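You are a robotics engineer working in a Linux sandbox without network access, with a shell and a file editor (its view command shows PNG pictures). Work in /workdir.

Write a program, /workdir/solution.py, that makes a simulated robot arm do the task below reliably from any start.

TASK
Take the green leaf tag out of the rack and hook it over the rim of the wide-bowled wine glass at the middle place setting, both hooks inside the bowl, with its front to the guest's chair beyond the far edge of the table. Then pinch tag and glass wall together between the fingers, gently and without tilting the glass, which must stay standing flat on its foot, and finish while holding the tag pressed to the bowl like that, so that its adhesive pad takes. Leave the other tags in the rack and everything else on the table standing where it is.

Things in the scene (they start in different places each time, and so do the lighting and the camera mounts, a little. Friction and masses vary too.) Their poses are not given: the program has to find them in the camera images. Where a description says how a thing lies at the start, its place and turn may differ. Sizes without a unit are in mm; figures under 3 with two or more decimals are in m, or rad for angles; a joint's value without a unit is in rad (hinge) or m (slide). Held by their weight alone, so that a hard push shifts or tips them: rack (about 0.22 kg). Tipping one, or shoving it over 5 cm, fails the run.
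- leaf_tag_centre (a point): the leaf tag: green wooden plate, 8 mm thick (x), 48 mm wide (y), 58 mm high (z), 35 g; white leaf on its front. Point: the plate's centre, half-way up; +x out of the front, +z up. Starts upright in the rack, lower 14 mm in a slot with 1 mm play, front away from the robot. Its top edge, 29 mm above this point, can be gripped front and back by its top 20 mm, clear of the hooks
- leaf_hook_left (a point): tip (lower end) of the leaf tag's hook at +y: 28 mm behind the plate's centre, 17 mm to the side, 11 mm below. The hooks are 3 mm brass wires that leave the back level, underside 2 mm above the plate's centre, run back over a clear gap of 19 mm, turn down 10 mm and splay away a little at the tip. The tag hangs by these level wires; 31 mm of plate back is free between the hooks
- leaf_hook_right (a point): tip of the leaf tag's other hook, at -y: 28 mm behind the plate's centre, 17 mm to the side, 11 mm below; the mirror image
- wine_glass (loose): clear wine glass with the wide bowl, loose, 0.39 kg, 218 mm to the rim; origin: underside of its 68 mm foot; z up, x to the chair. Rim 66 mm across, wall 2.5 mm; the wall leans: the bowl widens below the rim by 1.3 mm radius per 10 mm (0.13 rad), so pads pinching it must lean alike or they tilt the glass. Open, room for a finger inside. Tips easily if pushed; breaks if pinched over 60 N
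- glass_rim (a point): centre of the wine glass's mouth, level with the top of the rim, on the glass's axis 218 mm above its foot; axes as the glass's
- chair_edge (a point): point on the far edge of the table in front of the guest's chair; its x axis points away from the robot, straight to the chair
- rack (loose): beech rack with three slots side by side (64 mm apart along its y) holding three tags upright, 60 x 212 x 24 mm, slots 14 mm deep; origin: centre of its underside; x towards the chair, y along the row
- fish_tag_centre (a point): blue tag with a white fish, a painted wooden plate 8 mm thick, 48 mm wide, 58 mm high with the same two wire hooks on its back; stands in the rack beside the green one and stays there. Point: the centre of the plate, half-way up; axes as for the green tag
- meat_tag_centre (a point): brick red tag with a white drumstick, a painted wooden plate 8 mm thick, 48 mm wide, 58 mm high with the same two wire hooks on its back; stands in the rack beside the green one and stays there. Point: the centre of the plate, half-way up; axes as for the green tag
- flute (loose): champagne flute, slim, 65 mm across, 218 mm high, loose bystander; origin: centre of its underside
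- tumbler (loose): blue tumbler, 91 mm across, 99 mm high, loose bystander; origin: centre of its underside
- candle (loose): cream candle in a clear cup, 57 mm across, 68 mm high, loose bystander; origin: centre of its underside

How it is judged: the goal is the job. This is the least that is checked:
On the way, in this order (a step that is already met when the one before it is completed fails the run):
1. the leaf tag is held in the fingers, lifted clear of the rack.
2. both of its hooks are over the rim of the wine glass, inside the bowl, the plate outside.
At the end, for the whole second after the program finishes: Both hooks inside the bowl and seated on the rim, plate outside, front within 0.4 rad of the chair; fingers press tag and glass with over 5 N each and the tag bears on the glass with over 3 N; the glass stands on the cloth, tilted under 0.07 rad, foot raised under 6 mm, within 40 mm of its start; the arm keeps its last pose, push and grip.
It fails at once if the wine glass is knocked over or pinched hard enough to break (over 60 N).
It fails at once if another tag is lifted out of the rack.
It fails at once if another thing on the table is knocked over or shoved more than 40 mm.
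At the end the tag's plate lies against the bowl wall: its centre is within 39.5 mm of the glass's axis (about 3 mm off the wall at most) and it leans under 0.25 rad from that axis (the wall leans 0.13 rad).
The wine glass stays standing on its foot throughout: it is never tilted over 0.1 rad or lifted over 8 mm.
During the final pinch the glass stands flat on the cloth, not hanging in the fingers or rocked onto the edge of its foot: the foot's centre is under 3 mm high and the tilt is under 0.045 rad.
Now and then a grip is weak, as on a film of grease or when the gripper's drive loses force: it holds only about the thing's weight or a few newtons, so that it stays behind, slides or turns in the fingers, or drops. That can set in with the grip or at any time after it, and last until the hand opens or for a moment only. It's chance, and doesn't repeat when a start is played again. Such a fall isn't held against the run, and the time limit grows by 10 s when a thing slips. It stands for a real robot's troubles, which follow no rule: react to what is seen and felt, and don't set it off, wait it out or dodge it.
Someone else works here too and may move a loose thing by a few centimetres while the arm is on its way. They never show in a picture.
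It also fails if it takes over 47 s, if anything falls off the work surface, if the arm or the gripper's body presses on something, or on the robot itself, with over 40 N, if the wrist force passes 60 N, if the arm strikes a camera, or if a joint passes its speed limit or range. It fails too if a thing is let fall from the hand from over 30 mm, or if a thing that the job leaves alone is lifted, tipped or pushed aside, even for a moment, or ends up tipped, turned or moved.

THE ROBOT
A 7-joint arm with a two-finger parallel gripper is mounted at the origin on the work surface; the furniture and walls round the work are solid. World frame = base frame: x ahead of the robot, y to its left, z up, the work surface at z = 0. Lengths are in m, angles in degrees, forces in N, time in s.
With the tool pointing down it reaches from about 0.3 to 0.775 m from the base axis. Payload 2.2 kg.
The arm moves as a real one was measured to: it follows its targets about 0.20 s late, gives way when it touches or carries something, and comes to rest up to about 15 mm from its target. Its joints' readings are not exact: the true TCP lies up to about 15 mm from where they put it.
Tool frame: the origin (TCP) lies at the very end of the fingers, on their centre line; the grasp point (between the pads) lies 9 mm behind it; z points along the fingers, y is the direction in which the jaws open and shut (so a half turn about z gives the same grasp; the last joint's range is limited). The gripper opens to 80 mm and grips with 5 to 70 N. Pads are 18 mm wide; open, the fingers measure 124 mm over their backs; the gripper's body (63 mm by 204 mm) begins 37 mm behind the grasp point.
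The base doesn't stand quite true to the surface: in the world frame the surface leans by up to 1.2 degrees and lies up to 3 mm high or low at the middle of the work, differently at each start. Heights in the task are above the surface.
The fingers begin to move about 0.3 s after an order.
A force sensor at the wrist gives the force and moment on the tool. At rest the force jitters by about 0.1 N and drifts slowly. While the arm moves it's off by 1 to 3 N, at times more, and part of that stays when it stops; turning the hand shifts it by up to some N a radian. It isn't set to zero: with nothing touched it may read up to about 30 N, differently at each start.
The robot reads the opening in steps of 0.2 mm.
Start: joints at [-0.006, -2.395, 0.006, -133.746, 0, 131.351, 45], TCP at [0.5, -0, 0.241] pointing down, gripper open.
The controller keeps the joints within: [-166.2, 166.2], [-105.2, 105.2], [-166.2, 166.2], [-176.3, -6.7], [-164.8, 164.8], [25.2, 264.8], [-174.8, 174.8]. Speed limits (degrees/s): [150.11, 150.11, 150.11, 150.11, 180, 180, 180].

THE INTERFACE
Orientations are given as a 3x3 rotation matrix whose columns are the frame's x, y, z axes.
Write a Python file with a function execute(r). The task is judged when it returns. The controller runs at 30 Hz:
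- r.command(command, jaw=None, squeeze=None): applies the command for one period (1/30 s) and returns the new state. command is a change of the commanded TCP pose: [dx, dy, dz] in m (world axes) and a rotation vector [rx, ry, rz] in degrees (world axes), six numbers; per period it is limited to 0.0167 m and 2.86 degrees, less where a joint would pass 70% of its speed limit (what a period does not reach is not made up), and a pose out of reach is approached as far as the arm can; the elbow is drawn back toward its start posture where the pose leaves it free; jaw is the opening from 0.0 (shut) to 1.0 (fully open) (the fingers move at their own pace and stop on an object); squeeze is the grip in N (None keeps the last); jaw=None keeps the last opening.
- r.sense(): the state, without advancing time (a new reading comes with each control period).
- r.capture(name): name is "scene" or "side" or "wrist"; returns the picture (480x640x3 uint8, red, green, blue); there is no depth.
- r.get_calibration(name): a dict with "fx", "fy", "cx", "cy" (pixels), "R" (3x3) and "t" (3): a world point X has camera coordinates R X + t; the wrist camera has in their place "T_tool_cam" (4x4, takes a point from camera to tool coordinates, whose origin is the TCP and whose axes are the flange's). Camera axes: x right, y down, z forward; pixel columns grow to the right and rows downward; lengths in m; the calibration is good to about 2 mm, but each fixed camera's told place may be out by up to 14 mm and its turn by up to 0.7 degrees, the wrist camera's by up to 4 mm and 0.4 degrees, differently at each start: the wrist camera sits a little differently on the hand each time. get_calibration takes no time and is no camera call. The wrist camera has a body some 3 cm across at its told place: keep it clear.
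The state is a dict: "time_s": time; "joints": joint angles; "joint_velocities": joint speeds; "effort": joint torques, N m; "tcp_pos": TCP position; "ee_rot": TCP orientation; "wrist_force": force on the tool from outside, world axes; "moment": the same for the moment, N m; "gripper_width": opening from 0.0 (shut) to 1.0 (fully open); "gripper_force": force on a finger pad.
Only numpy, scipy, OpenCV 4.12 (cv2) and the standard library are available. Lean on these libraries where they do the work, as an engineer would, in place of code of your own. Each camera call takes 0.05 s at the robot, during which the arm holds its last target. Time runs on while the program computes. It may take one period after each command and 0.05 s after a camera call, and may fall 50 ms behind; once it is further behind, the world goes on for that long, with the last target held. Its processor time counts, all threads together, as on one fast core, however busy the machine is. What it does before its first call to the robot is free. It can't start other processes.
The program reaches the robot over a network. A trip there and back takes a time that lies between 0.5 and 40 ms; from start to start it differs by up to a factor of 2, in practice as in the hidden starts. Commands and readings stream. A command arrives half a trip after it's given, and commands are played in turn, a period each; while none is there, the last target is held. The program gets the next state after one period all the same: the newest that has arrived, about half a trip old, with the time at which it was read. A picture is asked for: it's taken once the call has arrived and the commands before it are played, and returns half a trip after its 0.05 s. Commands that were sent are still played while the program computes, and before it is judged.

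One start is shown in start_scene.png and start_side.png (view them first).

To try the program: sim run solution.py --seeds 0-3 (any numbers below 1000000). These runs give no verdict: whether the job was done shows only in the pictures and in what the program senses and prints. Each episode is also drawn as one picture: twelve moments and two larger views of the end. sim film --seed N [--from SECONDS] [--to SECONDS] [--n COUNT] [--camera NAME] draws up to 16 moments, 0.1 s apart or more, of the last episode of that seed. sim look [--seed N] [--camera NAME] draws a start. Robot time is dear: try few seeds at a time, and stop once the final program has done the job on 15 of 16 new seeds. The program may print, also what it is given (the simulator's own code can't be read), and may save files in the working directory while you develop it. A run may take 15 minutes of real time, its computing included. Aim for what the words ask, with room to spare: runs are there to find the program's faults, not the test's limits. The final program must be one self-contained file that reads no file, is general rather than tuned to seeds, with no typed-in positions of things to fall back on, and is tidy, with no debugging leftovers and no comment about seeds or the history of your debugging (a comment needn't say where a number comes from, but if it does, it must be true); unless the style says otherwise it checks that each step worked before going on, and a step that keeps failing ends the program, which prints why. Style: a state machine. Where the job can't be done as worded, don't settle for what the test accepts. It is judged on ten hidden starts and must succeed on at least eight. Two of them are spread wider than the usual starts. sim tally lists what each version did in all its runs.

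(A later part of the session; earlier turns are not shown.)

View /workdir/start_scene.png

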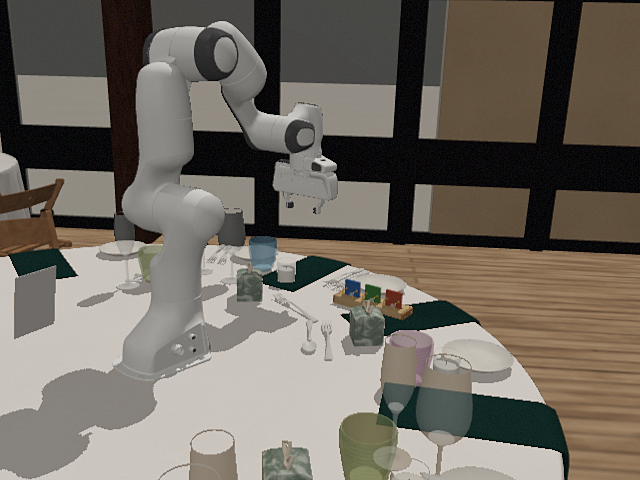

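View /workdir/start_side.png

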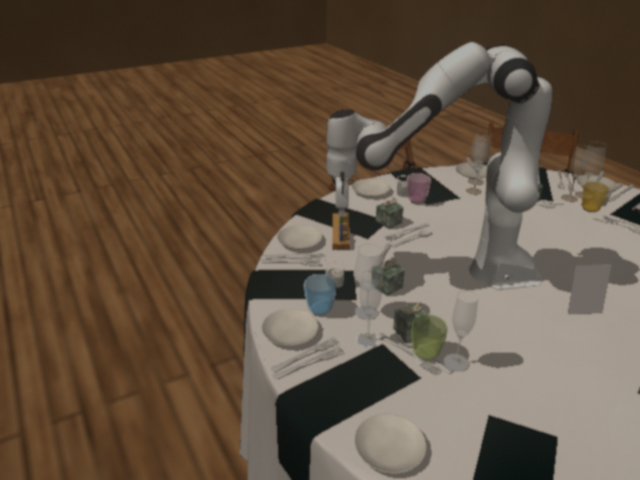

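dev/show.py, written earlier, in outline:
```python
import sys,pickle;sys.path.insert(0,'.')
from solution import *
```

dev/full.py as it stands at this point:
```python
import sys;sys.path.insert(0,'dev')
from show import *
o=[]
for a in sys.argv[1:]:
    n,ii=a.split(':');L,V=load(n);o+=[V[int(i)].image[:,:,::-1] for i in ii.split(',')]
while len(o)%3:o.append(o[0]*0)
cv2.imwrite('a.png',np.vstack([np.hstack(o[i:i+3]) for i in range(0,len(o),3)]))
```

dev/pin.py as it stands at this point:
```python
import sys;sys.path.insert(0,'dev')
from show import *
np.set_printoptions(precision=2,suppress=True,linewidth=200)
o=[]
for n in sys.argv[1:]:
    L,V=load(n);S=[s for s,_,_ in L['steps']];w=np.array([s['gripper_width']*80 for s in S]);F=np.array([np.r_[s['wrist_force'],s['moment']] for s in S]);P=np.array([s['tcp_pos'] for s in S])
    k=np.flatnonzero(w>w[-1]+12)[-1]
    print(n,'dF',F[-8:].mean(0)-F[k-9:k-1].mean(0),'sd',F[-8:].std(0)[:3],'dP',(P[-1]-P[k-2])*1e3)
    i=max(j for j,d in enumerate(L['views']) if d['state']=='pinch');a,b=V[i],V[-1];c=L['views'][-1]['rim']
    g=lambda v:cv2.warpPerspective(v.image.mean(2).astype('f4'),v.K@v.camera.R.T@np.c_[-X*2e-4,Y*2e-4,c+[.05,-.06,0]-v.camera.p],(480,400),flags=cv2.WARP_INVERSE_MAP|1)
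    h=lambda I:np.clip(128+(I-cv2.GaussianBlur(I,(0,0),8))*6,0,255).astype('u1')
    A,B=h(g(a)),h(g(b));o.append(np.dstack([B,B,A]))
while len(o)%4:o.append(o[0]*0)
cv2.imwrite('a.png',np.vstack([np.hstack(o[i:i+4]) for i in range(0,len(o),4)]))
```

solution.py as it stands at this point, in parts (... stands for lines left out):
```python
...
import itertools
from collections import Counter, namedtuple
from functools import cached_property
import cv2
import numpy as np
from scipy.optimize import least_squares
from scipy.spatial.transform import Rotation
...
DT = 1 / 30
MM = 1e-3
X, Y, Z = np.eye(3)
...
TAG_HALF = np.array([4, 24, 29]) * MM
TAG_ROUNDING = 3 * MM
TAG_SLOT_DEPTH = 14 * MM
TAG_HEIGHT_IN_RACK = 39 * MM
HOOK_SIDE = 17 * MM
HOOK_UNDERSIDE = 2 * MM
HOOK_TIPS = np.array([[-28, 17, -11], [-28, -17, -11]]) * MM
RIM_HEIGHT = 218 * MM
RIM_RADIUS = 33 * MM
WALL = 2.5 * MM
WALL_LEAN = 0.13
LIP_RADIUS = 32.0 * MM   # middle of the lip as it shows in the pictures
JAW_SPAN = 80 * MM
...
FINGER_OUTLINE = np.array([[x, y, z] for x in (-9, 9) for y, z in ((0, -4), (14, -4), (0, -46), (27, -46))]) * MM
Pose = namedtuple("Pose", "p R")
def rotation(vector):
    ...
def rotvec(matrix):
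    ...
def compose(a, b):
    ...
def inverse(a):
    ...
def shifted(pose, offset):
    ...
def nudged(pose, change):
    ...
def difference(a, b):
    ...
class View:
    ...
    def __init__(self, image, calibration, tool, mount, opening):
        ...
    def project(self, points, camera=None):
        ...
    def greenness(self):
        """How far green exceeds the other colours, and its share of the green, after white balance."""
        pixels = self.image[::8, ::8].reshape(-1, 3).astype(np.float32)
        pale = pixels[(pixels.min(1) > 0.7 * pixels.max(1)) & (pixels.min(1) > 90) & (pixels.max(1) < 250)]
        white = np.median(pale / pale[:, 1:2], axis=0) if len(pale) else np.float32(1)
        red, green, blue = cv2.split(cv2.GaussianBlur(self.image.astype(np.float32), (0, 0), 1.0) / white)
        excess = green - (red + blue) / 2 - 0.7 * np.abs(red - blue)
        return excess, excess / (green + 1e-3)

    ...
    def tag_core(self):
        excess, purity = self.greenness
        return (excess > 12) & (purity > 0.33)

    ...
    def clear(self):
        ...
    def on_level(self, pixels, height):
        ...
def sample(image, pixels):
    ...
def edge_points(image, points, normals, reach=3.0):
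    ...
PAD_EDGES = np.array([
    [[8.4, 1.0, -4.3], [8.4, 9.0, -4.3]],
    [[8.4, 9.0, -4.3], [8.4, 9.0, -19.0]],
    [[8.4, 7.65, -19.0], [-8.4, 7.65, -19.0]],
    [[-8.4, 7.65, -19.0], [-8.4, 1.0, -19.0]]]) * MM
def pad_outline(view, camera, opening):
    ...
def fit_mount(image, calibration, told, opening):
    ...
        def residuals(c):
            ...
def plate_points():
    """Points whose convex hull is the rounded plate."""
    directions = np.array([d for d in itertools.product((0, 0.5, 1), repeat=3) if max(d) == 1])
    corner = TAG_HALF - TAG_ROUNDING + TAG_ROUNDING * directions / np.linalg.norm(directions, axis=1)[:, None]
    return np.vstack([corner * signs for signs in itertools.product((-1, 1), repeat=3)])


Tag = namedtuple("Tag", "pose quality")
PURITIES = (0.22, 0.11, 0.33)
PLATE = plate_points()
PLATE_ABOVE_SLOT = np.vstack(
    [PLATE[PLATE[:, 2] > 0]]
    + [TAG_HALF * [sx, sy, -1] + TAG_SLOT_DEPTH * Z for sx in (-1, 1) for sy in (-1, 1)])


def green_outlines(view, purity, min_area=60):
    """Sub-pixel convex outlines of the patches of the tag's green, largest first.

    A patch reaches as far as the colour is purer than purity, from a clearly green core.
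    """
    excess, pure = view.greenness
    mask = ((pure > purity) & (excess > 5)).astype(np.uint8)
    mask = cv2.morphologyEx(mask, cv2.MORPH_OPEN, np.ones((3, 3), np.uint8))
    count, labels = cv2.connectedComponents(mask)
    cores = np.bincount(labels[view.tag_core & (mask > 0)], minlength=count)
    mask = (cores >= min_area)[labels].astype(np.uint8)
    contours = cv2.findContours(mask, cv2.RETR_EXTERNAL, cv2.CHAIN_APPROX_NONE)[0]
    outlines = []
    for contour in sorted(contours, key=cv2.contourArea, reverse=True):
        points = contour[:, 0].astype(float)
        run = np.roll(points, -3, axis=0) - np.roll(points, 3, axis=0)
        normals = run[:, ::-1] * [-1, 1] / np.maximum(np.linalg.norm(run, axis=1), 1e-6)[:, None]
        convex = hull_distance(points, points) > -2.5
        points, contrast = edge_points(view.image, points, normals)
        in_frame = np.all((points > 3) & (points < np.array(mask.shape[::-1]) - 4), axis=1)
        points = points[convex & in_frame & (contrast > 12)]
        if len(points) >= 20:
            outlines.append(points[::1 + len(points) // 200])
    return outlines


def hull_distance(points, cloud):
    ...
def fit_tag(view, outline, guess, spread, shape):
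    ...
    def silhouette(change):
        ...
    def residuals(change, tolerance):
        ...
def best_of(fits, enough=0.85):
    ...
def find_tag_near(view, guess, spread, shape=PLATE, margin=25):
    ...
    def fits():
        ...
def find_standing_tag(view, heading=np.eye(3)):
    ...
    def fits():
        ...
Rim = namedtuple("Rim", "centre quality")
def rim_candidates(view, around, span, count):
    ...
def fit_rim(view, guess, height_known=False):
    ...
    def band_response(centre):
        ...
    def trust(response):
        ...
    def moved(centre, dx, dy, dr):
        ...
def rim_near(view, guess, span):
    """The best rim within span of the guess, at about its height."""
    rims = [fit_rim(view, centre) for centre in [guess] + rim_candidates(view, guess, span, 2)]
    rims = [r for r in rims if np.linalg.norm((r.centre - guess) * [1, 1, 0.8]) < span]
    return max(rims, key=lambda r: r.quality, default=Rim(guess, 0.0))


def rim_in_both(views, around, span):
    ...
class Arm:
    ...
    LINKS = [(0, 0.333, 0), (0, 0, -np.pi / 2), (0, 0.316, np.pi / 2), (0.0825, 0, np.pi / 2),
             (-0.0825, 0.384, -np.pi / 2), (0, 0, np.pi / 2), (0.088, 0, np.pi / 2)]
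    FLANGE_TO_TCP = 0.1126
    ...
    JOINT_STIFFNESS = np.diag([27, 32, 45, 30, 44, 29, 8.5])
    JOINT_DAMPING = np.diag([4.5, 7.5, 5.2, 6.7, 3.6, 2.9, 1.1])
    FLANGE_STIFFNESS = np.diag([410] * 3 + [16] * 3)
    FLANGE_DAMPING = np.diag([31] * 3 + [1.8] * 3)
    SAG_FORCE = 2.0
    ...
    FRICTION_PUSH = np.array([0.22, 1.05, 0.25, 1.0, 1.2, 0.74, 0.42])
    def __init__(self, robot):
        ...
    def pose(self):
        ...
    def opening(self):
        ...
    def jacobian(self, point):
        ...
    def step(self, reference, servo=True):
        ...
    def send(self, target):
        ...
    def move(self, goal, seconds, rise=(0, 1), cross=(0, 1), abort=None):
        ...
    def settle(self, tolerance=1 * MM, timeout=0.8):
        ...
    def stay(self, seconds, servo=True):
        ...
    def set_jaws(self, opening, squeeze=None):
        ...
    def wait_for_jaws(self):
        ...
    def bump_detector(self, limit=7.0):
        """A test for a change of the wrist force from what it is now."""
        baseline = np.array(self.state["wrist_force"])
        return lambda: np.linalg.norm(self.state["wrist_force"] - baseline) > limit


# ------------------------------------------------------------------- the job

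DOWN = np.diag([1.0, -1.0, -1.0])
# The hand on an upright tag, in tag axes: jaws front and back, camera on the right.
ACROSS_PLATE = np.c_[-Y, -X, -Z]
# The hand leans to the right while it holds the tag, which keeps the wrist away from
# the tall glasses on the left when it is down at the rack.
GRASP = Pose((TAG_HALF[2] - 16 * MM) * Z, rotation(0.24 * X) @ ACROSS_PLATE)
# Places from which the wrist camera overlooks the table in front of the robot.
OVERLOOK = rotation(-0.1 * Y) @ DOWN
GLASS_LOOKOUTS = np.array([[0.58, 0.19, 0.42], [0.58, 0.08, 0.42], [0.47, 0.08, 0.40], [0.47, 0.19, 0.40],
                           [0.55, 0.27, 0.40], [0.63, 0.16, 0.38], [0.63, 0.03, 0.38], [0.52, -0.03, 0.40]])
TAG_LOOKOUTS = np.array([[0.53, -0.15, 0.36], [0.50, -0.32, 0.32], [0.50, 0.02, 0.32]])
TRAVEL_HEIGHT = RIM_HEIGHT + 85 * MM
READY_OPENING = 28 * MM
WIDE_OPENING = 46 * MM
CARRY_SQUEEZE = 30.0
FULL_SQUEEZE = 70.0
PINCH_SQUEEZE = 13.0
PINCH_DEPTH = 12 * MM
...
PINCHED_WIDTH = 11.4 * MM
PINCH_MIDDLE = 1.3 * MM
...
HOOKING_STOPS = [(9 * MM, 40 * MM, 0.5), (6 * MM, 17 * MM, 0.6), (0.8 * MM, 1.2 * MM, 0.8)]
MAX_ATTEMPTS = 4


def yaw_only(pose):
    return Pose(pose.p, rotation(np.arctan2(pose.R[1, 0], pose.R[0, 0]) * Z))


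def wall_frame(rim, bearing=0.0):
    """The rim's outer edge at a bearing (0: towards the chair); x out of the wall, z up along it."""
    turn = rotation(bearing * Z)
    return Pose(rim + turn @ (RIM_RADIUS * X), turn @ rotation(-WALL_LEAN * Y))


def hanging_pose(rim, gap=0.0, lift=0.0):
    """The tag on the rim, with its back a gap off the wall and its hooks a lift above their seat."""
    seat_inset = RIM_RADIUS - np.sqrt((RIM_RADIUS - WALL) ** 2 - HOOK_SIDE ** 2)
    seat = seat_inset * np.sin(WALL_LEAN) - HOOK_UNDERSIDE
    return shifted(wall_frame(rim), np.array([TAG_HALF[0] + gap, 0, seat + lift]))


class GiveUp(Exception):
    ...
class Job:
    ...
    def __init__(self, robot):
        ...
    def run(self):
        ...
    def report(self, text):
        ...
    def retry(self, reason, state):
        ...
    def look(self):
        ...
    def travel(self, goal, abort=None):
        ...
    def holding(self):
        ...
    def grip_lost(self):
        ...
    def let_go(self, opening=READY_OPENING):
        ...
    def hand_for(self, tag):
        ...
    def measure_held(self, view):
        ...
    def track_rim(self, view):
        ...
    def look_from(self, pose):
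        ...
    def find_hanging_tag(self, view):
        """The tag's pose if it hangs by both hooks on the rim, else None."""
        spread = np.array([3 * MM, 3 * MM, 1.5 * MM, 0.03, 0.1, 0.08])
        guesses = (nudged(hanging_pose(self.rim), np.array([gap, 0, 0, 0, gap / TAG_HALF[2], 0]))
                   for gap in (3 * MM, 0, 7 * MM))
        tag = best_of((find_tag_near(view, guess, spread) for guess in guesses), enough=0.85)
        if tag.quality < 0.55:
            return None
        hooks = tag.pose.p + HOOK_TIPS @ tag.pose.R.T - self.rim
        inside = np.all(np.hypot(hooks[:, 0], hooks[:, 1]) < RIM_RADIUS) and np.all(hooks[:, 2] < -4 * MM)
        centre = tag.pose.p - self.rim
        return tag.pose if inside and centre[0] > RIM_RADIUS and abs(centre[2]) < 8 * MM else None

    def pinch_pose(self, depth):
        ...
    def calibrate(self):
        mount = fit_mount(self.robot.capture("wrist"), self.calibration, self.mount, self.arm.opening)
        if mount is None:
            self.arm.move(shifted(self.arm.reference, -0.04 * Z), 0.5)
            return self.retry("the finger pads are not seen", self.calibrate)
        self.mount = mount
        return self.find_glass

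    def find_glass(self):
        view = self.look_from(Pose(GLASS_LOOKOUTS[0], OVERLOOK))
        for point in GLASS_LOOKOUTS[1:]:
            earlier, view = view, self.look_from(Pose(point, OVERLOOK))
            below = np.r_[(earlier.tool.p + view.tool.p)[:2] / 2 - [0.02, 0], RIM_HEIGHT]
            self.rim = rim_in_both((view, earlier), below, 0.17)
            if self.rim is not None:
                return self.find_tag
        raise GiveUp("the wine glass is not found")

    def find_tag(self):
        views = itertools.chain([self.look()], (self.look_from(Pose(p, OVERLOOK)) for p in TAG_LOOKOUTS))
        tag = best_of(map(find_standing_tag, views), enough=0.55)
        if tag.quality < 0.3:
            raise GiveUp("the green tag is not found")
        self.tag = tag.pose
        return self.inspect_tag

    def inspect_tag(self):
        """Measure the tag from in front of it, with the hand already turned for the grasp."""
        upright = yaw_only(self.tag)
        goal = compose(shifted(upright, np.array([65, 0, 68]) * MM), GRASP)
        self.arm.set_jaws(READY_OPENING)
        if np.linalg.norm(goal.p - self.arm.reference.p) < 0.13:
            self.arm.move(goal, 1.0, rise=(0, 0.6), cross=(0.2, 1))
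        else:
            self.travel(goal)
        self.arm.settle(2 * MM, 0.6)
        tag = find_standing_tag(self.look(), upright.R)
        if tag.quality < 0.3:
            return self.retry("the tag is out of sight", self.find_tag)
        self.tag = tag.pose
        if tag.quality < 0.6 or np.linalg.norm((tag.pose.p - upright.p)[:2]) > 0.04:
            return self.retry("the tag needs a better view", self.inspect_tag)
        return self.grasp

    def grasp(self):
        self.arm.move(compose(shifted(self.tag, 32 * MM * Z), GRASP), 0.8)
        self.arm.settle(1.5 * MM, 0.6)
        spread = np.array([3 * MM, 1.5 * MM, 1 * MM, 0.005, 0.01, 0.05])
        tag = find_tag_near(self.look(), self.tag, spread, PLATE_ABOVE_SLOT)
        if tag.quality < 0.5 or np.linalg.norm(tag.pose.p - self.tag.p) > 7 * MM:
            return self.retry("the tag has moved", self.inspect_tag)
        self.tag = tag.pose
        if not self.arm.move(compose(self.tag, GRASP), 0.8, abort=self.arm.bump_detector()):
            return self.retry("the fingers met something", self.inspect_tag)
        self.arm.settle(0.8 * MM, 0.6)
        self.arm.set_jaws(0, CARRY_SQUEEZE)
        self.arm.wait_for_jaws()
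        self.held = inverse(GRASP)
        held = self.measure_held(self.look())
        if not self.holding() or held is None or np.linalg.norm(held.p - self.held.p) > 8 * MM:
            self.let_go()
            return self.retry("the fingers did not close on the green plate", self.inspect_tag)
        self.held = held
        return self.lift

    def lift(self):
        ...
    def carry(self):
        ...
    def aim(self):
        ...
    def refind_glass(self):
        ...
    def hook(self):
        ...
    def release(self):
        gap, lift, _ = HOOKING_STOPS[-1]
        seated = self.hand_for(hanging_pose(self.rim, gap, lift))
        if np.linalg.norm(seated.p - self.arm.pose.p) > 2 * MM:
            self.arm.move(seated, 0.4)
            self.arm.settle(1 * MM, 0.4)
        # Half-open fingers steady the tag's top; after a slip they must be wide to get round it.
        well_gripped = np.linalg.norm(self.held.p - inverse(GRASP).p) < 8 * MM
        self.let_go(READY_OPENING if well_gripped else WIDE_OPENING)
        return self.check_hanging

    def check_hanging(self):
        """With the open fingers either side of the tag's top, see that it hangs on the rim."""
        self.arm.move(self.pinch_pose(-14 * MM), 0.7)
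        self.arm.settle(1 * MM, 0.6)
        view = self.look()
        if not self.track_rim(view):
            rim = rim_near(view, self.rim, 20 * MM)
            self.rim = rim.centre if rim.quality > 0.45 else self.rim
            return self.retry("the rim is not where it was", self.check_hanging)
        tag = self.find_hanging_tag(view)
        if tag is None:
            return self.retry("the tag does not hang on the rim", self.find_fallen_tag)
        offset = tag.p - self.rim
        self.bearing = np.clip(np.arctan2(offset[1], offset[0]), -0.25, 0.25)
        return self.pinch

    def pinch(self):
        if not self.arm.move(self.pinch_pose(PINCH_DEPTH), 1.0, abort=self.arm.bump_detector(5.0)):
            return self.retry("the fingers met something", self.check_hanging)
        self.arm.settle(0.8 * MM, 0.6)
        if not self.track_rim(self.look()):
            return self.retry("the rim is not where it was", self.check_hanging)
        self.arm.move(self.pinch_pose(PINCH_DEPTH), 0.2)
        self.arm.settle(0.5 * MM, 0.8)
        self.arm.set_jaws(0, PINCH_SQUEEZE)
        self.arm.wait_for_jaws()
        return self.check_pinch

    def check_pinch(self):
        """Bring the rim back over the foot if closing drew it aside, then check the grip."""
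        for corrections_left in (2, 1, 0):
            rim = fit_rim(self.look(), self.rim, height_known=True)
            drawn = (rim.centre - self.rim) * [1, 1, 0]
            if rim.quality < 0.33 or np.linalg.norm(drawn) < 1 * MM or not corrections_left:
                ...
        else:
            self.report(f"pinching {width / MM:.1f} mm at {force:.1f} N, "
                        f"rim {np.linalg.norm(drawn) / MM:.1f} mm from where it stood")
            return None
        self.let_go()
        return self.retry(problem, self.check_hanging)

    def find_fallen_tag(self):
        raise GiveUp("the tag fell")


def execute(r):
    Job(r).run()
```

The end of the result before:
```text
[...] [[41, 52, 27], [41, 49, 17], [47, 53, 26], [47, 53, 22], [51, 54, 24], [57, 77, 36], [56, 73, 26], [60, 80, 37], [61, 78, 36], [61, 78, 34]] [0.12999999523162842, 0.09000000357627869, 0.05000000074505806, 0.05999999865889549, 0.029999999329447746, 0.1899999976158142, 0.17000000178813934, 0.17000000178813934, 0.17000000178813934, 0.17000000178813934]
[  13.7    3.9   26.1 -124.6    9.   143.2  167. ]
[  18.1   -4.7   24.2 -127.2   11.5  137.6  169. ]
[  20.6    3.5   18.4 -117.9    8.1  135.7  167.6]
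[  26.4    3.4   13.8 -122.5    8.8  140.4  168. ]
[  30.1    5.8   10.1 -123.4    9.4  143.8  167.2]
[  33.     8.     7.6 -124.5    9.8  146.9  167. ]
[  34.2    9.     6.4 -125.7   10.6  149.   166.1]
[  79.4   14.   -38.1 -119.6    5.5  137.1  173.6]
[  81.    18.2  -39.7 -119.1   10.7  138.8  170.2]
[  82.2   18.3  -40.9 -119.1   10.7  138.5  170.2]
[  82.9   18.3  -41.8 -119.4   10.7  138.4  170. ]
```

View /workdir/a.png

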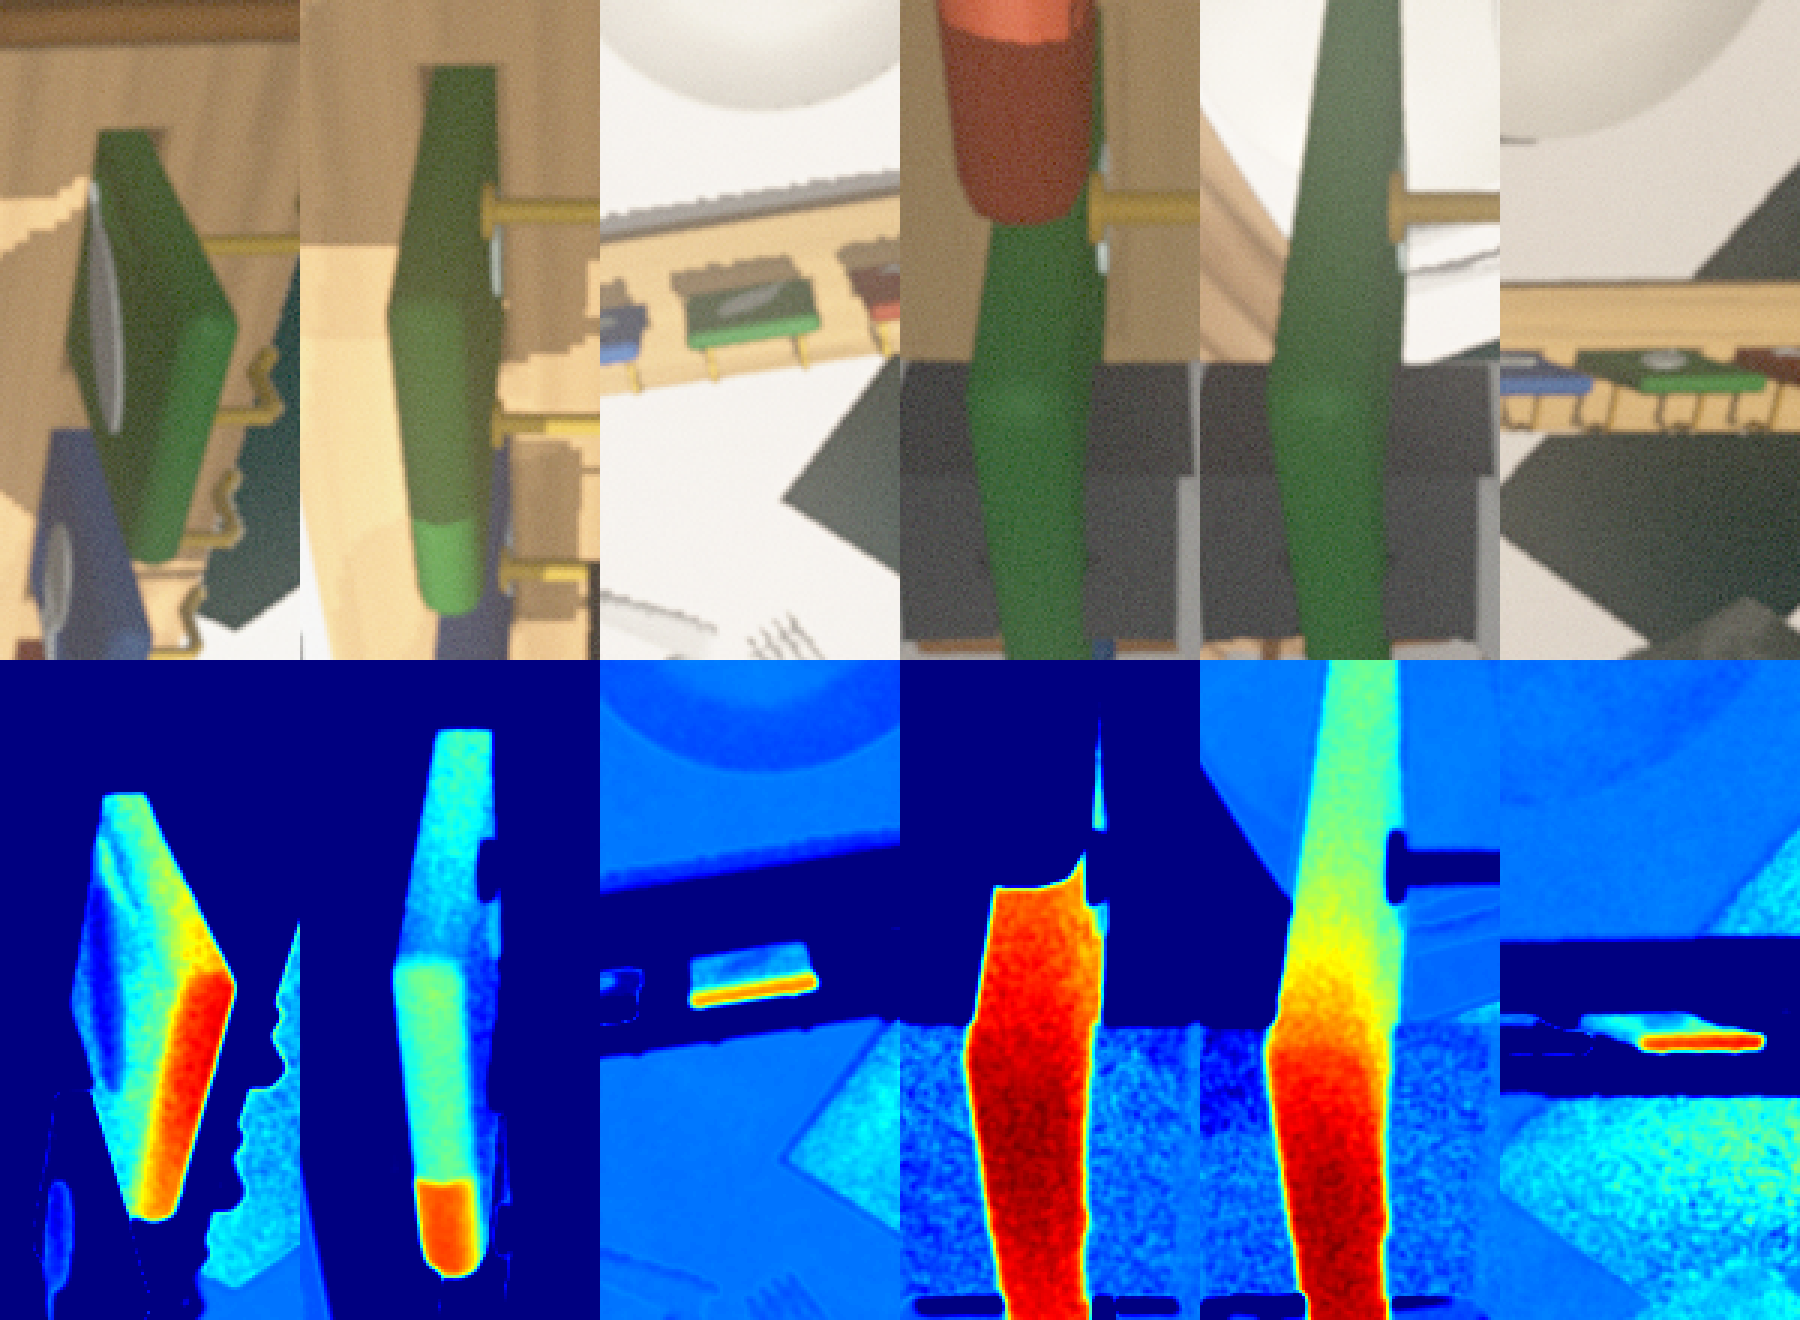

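```bash
cd /workdir; python3 - <<'E'
s=open('solution.py').read()
def rep(a,b):
    global s
    assert s.count(a)>=1,a
    s=s.replace(a,b)
rep("        excess = green - (red + blue) / 2 - 0.7 * np.abs(red - blue)\n","""        # The napkins are bluish green; glare off the rack tints the tag the other way.
        excess = green - (red + blue) / 2 - np.maximum(0.7 * (blue - red), 0.35 * (red - blue))
""")
rep("PURITIES = (0.22, 0.11, 0.33)","PURITIES = (0.22, 0.1, -0.04, 0.33)")
rep("mask = ((pure > purity) & (excess > 5)).astype(np.uint8)","mask = ((pure > purity) & (excess > 22 * purity)).astype(np.uint8)")
rep("    mask = (cores >= min_area)[labels].astype(np.uint8)\n","    mask = ((cores >= min_area) & (np.bincount(labels.ravel()) < 0.15 * mask.size))[labels].astype(np.uint8)\n")
rep("(excess > 12) & (purity > 0.33)","(excess > 12) & (purity > 0.31)")
rep('''def wall_frame(rim, bearing=0.0):''','''def chair_bearing(rim):
    """Where to hang the tag: towards the chair (+x), turned a little if joint 7 would run out."""
    return np.clip(np.arctan2(rim[1], rim[0] + RIM_RADIUS) - 0.58, 0, 0.25)


def wall_frame(rim, bearing):''')
rep("shifted(wall_frame(rim), np","shifted(wall_frame(rim, chair_bearing(rim)), np")
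rep("np.clip(np.arctan2(offset[1], offset[0]), -0.25, 0.25)","np.clip(np.arctan2(offset[1], offset[0]), -0.33, 0.33)")
rep("        self.let_go(READY_OPENING if","        self.bearing = chair_bearing(self.rim)\n        self.let_go(READY_OPENING if")
rep("centre[0] > RIM_RADIUS and","np.hypot(centre[0], centre[1]) > RIM_RADIUS and")
a=s.index('GLASS_LOOKOUTS =');b=s.index('TAG_LOOKOUTS =')
s=s[:a]+'''GLASS_LOOKOUTS = np.array([[0.58, 0.08, 0.42], [0.58, 0.19, 0.42], [0.50, 0.30, 0.42], [0.47, 0.40, 0.42],
                           [0.46, 0.22, 0.40], [0.46, 0.10, 0.40], [0.53, -0.02, 0.40], [0.63, 0.06, 0.38],
                           [0.62, 0.20, 0.38], [0.56, 0.33, 0.38]])
'''+s[b:]
a=s.index('    def find_glass(self)');b=s.index('    def inspect_tag')
s=s[:a]+'''    def find_glass(self):
        first = view = self.look_from(Pose(GLASS_LOOKOUTS[0], OVERLOOK))
        for point in GLASS_LOOKOUTS[1:]:
            earlier, view = view, self.look_from(Pose(point, OVERLOOK))
            below = np.r_[(earlier.tool.p + view.tool.p)[:2] / 2 - [0.02, 0], RIM_HEIGHT]
            self.rim = rim_in_both((view, earlier), below, 0.18)
            if self.rim is not None:
                # From this far the height is rough, and too high is the safe side.
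                self.rim[2] = max(self.rim[2], RIM_HEIGHT)
                tag = find_standing_tag(first)
                self.tag = tag.pose
                return self.inspect_tag if tag.quality > 0.7 else self.find_tag
        raise GiveUp("the wine glass is not found")

    def find_tag(self):
        self.arm.set_jaws(JAW_SPAN)
        views = (self.look_from(Pose(point, OVERLOOK)) for point in TAG_LOOKOUTS)
        tag = best_of(map(find_standing_tag, views), enough=0.45)
        if tag.quality < 0.25:
            raise GiveUp("the green tag is not found")
        self.tag = tag.pose
        return self.inspect_tag

'''+s[b:]
rep("(r.centre - guess) * [1, 1, 0.8]","(r.centre - guess) * [1, 1, 0.7]")
rep("if tag.quality < 0.6 or np.linalg.norm((tag","if tag.quality < 0.5 or np.linalg.norm((tag")
rep("if tag.quality < 0.5 or np.linalg.norm(tag.pose.p - self.tag.p) > 7","if tag.quality < 0.45 or np.linalg.norm(tag.pose.p - self.tag.p) > 8")
open('solution.py','w').write(s)
E
cat > dev/t6.py <<'E'
import sys,time,glob;sys.path.insert(0,'dev')
from show import *
np.set_printoptions(precision=1,suppress=True,linewidth=200)
class R:
    pass
for n in range(len(glob.glob('data/run*'))):
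    L,V=load(n);o=[];j=Job.__new__(Job)
    for v,d in zip(V,L['views']):
        st=d['state'];t=time.time()
        if st in('survey','find_glass','find_tag'):q=find_standing_tag(v).quality;k='s'
        elif st=='inspect_tag':q=find_standing_tag(v,yaw_only(Pose(*d['tag'])).R).quality;k='i'
        elif st=='grasp' and v.opening>.02:q=find_tag_near(v,Pose(*d['tag']),np.array([3 * MM, 1.5 * MM, 1 * MM, 0.005, 0.01, 0.05]),PLATE_ABOVE_SLOT).quality;k='g'
        elif st in('grasp','lift','aim','hook'):q=find_tag_near(v,compose(v.tool,Pose(*d['held'])),np.array([0.2 * MM, 3 * MM, 4 * MM, 0.12, 0.004, 0.004]),margin=12).quality;k='h'
        elif st=='check_hanging':q=find_tag_near(v,nudged(hanging_pose(d['rim']),np.array([.003,0,0,0,.1,0])),np.array([3 * MM, 3 * MM, 1.5 * MM, 0.03, 0.1, 0.08])).quality;k='c'
        else:continue
        o.append(f'{k}{q*100:.0f}'+('*' if time.time()-t>.15 else ''))
    print(n,*o)
E
OMP_NUM_THREADS=1 python3 dev/t6.py
```

```text
0 s97 s95 i84 g87 h86 h94 h97 h98 h96 h95 c97
1 s0 s95 i85 g92 h83 h92 h96 h97 h97 h97 c94
2 s0 s21 s97 i84 g88 h91 h97 h96 h99 h98 h96 c99
3 s96 s97 i89 g88 h87 h91 h93 h93 h93 h89 c94
4 s73 s96 i87 g90 h88 h93 h93 h96 h95 h97 c95
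5 s0 s19 s98 s0 s0
6 s0 s0 s95 s0 i81 g90 h89 h93 h95 h93 h96 h97 c97
7 s92 s96 i88 g90 h88 h93 i86 g91 h85 h93 h98 h98 h97 h96 c97
8 s96 s96 s95 s94 s96 i87 g87 h87 h94 h98 h97 h97 h97 c96
9 s94 s96 i79 g93 h88 h90 h95 h95 h97 h96 c96
10 s0 s67 s66 i87 g95 h92 h98 h95 h94 h93 h97 c96
11 s92 s97 s98 i86 g93 h88 h94 h95 h97 h94 h96 c93
12 s0 s33 s33 s95 i80 g86 i78 g96 i77 g88 i78 g90
13 s95 s96 s97 i87 g88 h86 h94 h98 h98 h98 h98 c96
14 s0 s88 s33 s0 s0 s0 s98 i82 g93 h87 h90 h97 h95 h97 h96 h94 c91
15 s96 s91 s98 i78 g94 h87 h91 h93 h96 h96 h95 c94
16 s87 s96 s97 s98 s99 i77 g83 h67 h88 h89 h92 h93 h90 c98
```

```bash
cd /workdir; cat > dev/drop.py <<'E'

_gl=Job.grip_lost
def _drop(self):
    if not hasattr(self,'_n'):
        self._n=0;self._at=[14,24,40,52,62][int(abs(self.arm.state['wrist_force'][0])*1000)%5] if _AT is None else _AT
    self._n+=1
    if self._at<=self._n<self._at+7:
        if self._n==self._at:print('dev drop at tick',self._n,self.arm.pose.p*1e3)
        self.arm.set_jaws(.0095);return False
    if self._n==self._at+7:self.arm.set_jaws(0,30)
    if self._at<=self._n<self._at+16:return False
    return _gl(self)
Job.grip_lost=_drop
_AT=None
E
cat > dev/peek.py <<'E'
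def _ff(self):
    p=self.arm.pose.p;self.arm.set_jaws(.08)
    for q in([p[0]+.06,p[1]-.06,.33],[p[0]+.0,p[1]-.12,.30]):self.look_from(Pose(np.array(q),OVERLOOK))
    raise GiveUp('peek')
_ff.__name__='find_fallen_tag';Job.find_fallen_tag=_ff
E
cat solution.py dev/rec.py dev/drop.py dev/peek.py > dev/devrun.py; sim run dev/devrun.py --seeds 15-19 | grep -v drawn; python3 dev/full.py 17:-2 18:-2 19:-2 20:-2 21:-2
```

View /workdir/a.png

```text
seed 15: ran (17.97 s, 0.68 s of it while the program computed)
  peaks (forces smoothed over 0.04 s; joint_speed as a share of its limit): {'wrist_N': 2.22, 'joint_speed': 0.43}
  printed:
    dev drop at tick 14 [460.9 -96.5 116.6]
     13.3 s  carry: the tag fell
     16.4 s  giving up in find_fallen_tag: peek
    saved 19 gf [0, 10, 30]
seed 16: ran (18.91 s, 0.73 s of it while the program computed)
  peaks (forces smoothed over 0.04 s; joint_speed as a share of its limit): {'wrist_N': 2.41, 'joint_speed': 0.41}
  printed:
    dev drop at tick 52 [ 478.  -132.7  300. ]
     14.4 s  carry: the tag fell
     17.3 s  giving up in find_fallen_tag: peek
    saved 18 gf [0, 30]
seed 17: ran (17.96 s, 0.42 s of it while the program computed)
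  peaks (forces smoothed over 0.04 s; joint_speed as a share of its limit): {'wrist_N': 2.39, 'joint_speed': 0.43}
  printed:
    dev drop at tick 24 [ 485.8 -197.7  217.3]
     13.2 s  carry: the tag fell
     16.4 s  giving up in find_fallen_tag: peek
    saved 17 gf [0, 30]
seed 18: ran (20.07 s, 0.92 s of it while the program computed)
  peaks (forces smoothed over 0.04 s; joint_speed as a share of its limit): {'wrist_N': 2.26, 'joint_speed': 0.41}
  printed:
    dev drop at tick 52 [499.4 -19.7 304.5]
     15.5 s  aim: the tag is not seen in the hand
     15.7 s  aim: the tag fell
     18.5 s  giving up in find_fallen_tag: peek
    saved 20 gf [0, 9, 30]
seed 19: ran (17.34 s, 0.35 s of it while the program computed)
  peaks (forces smoothed over 0.04 s; joint_speed as a share of its limit): {'wrist_N': 2.26, 'joint_speed': 0.44}
  printed:
    dev drop at tick 24 [465.  -80.3 219.2]
     12.8 s  carry: the tag fell
     15.8 s  giving up in find_fallen_tag: peek
    saved 21 gf [0, 1, 11, 30]
5 run
```

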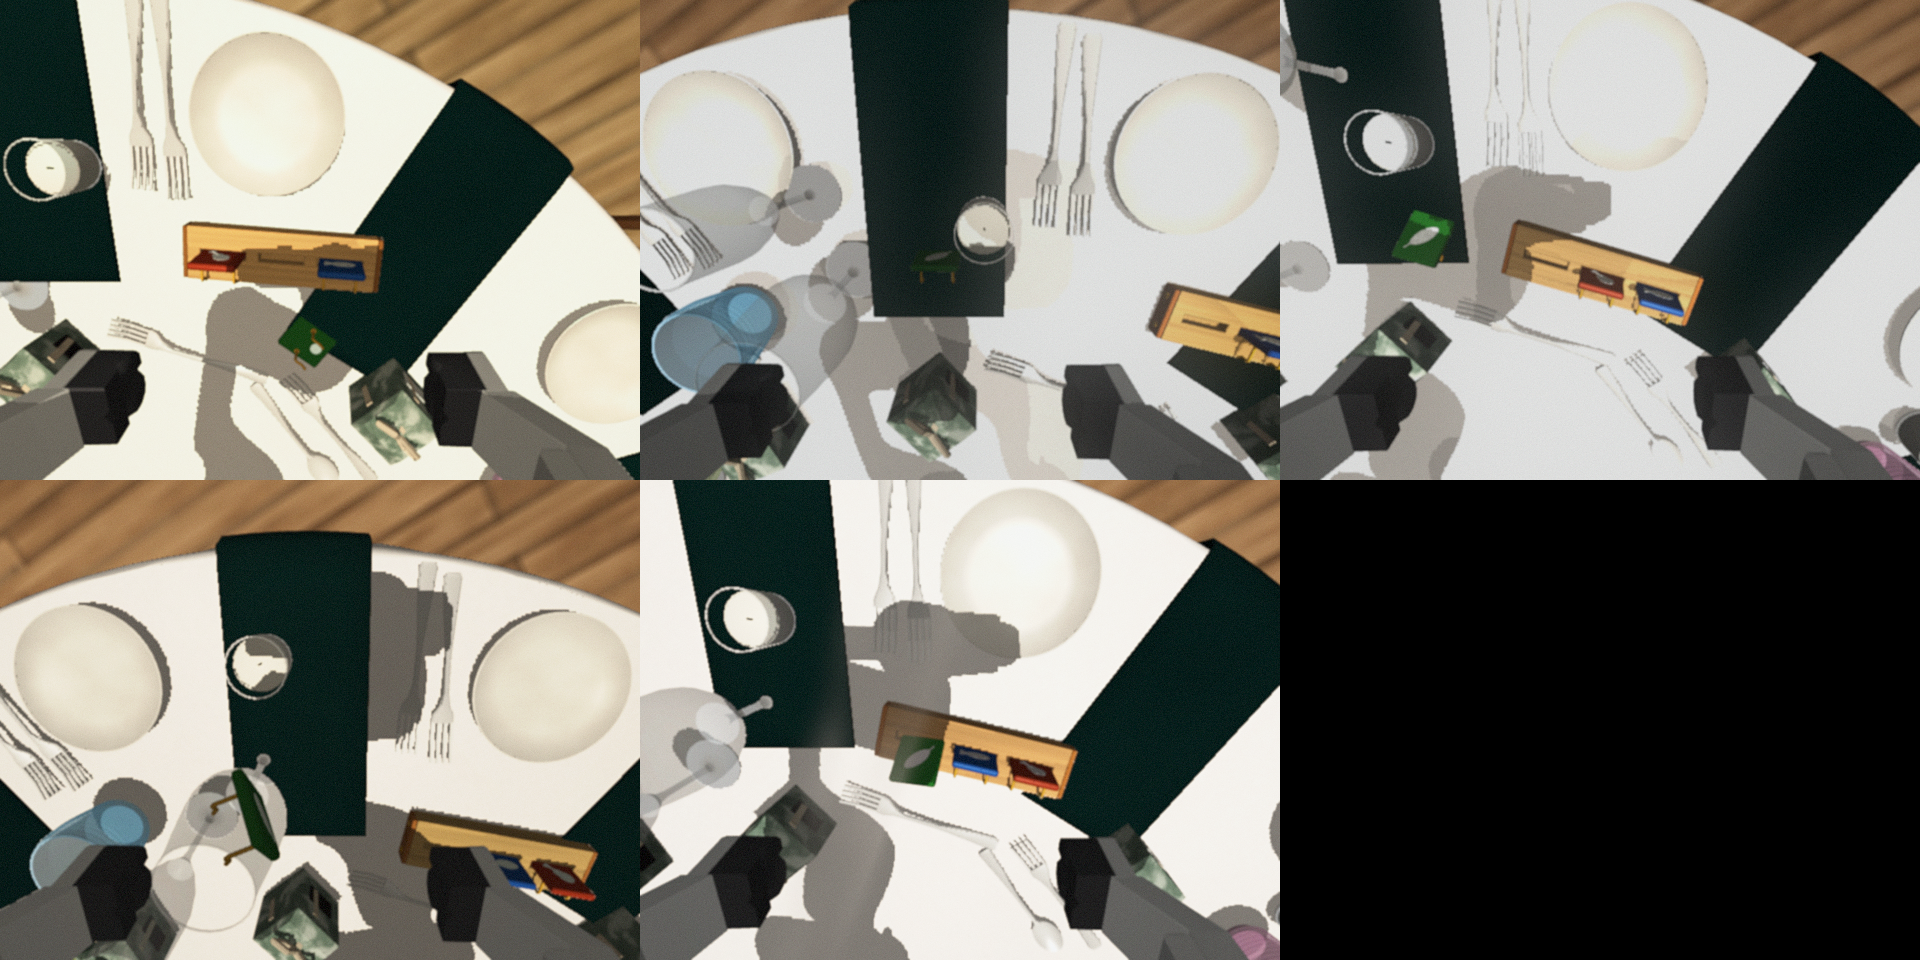

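```bash
cd /workdir; python3 - <<'E'
s=open('solution.py').read()
def rep(a,b):
    global s
    assert s.count(a)>=1,a
    s=s.replace(a,b)
rep('''    def find_fallen_tag(self):
        raise GiveUp("the tag fell")
''','''    def find_fallen_tag(self):
        """A fallen tag may have caught on the rim, or have dropped back into its slot."""
        self.let_go(WIDE_OPENING)
        if np.linalg.norm((self.arm.pose.p - self.rim)[:2]) < 0.08:
            self.bearing = chair_bearing(self.rim)
            self.arm.move(self.pinch_pose(-45 * MM), 0.9, rise=(0, 0.7))
            self.arm.settle(1.5 * MM, 0.6)
            view = self.look()
            rim = rim_near(view, self.rim, 18 * MM)
            self.rim = rim.centre
            if rim.quality > 0.4 and self.find_hanging_tag(view):
                return self.check_hanging
        tag = find_standing_tag(self.look_from(Pose(np.r_[self.tag.p[:2] + [0.05, 0], 0.33], OVERLOOK)))
        if tag.quality > 0.7 and np.linalg.norm(tag.pose.p - self.tag.p) < 0.035:
            return self.inspect_tag
        raise GiveUp("the tag is neither on the rim nor in its slot, and cannot be picked up safely")
''')
open('solution.py','w').write(s)
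E
cat > dev/t7.py <<'E'
import sys,time,glob;sys.path.insert(0,'dev')
from show import *
np.set_printoptions(precision=1,suppress=True,linewidth=200)
for n in map(int,sys.argv[1:]):
    L,V=load(n);o=[]
    for v,d in zip(V,L['views']):
        st=d['state']
        if st=='aim':r=rim_near(v,d['rim'],.018)
        elif st in('hook','check_hanging','pinch','check_pinch'):r=fit_rim(v,d['rim'],True)
        else:continue
        o.append(f"{st[0]+st[-1]}{r.quality*100:.0f}{(r.centre-d['rim'])*1e3 if st in('pinch','check_pinch') else '/%.0f'%np.linalg.norm((r.centre-d['rim'])*1e3)}")
    print(n,*o)
E
python3 dev/t7.py 1 2 3 4 6 7 8 9 10 11 13 14 15 16; python3 dev/pin.py 6 7 8 9 10 11 13 14 15 16 >/dev/null
```

```text
1 am80/8 hk78/1 hk54/1 hk55/2 cg57/3 ph43[-1.4  1.5 -0.6] ch53[ 1.7  1.8 -0.2]
2 am64/9 hk61/1 hk68/1 hk78/2 cg64/1 ph42[-1.   0.6 -0.6] ch66[-0.3  1.8 -0.2]
3 am82/10 hk70/1 hk65/2 hk66/3 cg69/2 ph52[-0.8  0.7  0.3] ch59[ 1.2 -1.8  0.1]
4 am67/9 hk68/2 hk78/1 hk71/1 cg70/1 ph63[-0.4  0.6 -0.4] ch67[ 1.3  2.1 -0.2]
6 am62/11 hk70/3 hk58/1 hk55/1 cg52/1 ph61[-1.4  0.5  0.3] ch62[-0.5 -0.2 -0.3]
7 am73/14 hk56/1 hk60/3 hk56/1 cg55/2 ph62[-0.5  2.7  0.1] ch69[-0.3  0.8  0.2]
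8 am75/10 hk78/1 hk74/1 hk48/2 cg71/3 ph64[-0.5  0.2  0.6] ch60[ 0.1 -0.3  0.7]
9 am70/9 hk67/1 hk62/3 hk60/3 cg66/2 ph80[-0.4  0.4  1.2] ch89[-1.   2.4  0.1] ch86[-0.2  0.8  0.1]
10 am78/7 hk82/2 hk68/1 hk75/1 cg74/3 ph70[-0.5  0.7 -0. ] ch82[-0.   0.9 -0.5]
11 am65/11 hk78/1 hk73/1 hk49/1 cg56/3 ph63[-0.7 -0.1  0. ] ch73[-0.1 -0.7 -0.5]
13 am68/9 hk74/1 hk54/1 hk57/1 cg65/3 ph65[-0.   0.7  0.1] ch65[-0.3  2.9 -0.2] ch68[ 0.3  0.5 -0.1]
14 am48/14 am68/2 hk60/2 hk55/3 hk54/2 cg68/2 ph59[-1.  -0.   0.4] ch58[-0.3  3.7 -0.7] ch84[ 0.1  0.6 -0.9]
15 am90/10 hk83/1 hk68/1 hk60/2 cg65/2 ph61[-0.9  0.8  0.1] ch62[ 0.3 -0.2 -0. ]
16 am65/11 hk66/2 hk62/1 hk57/1 cg63/2 ph50[0.1 0.8 0.4] ch55[-0.6  1.  -0.1] ch66[ 0.1  0.1 -0.6]
```

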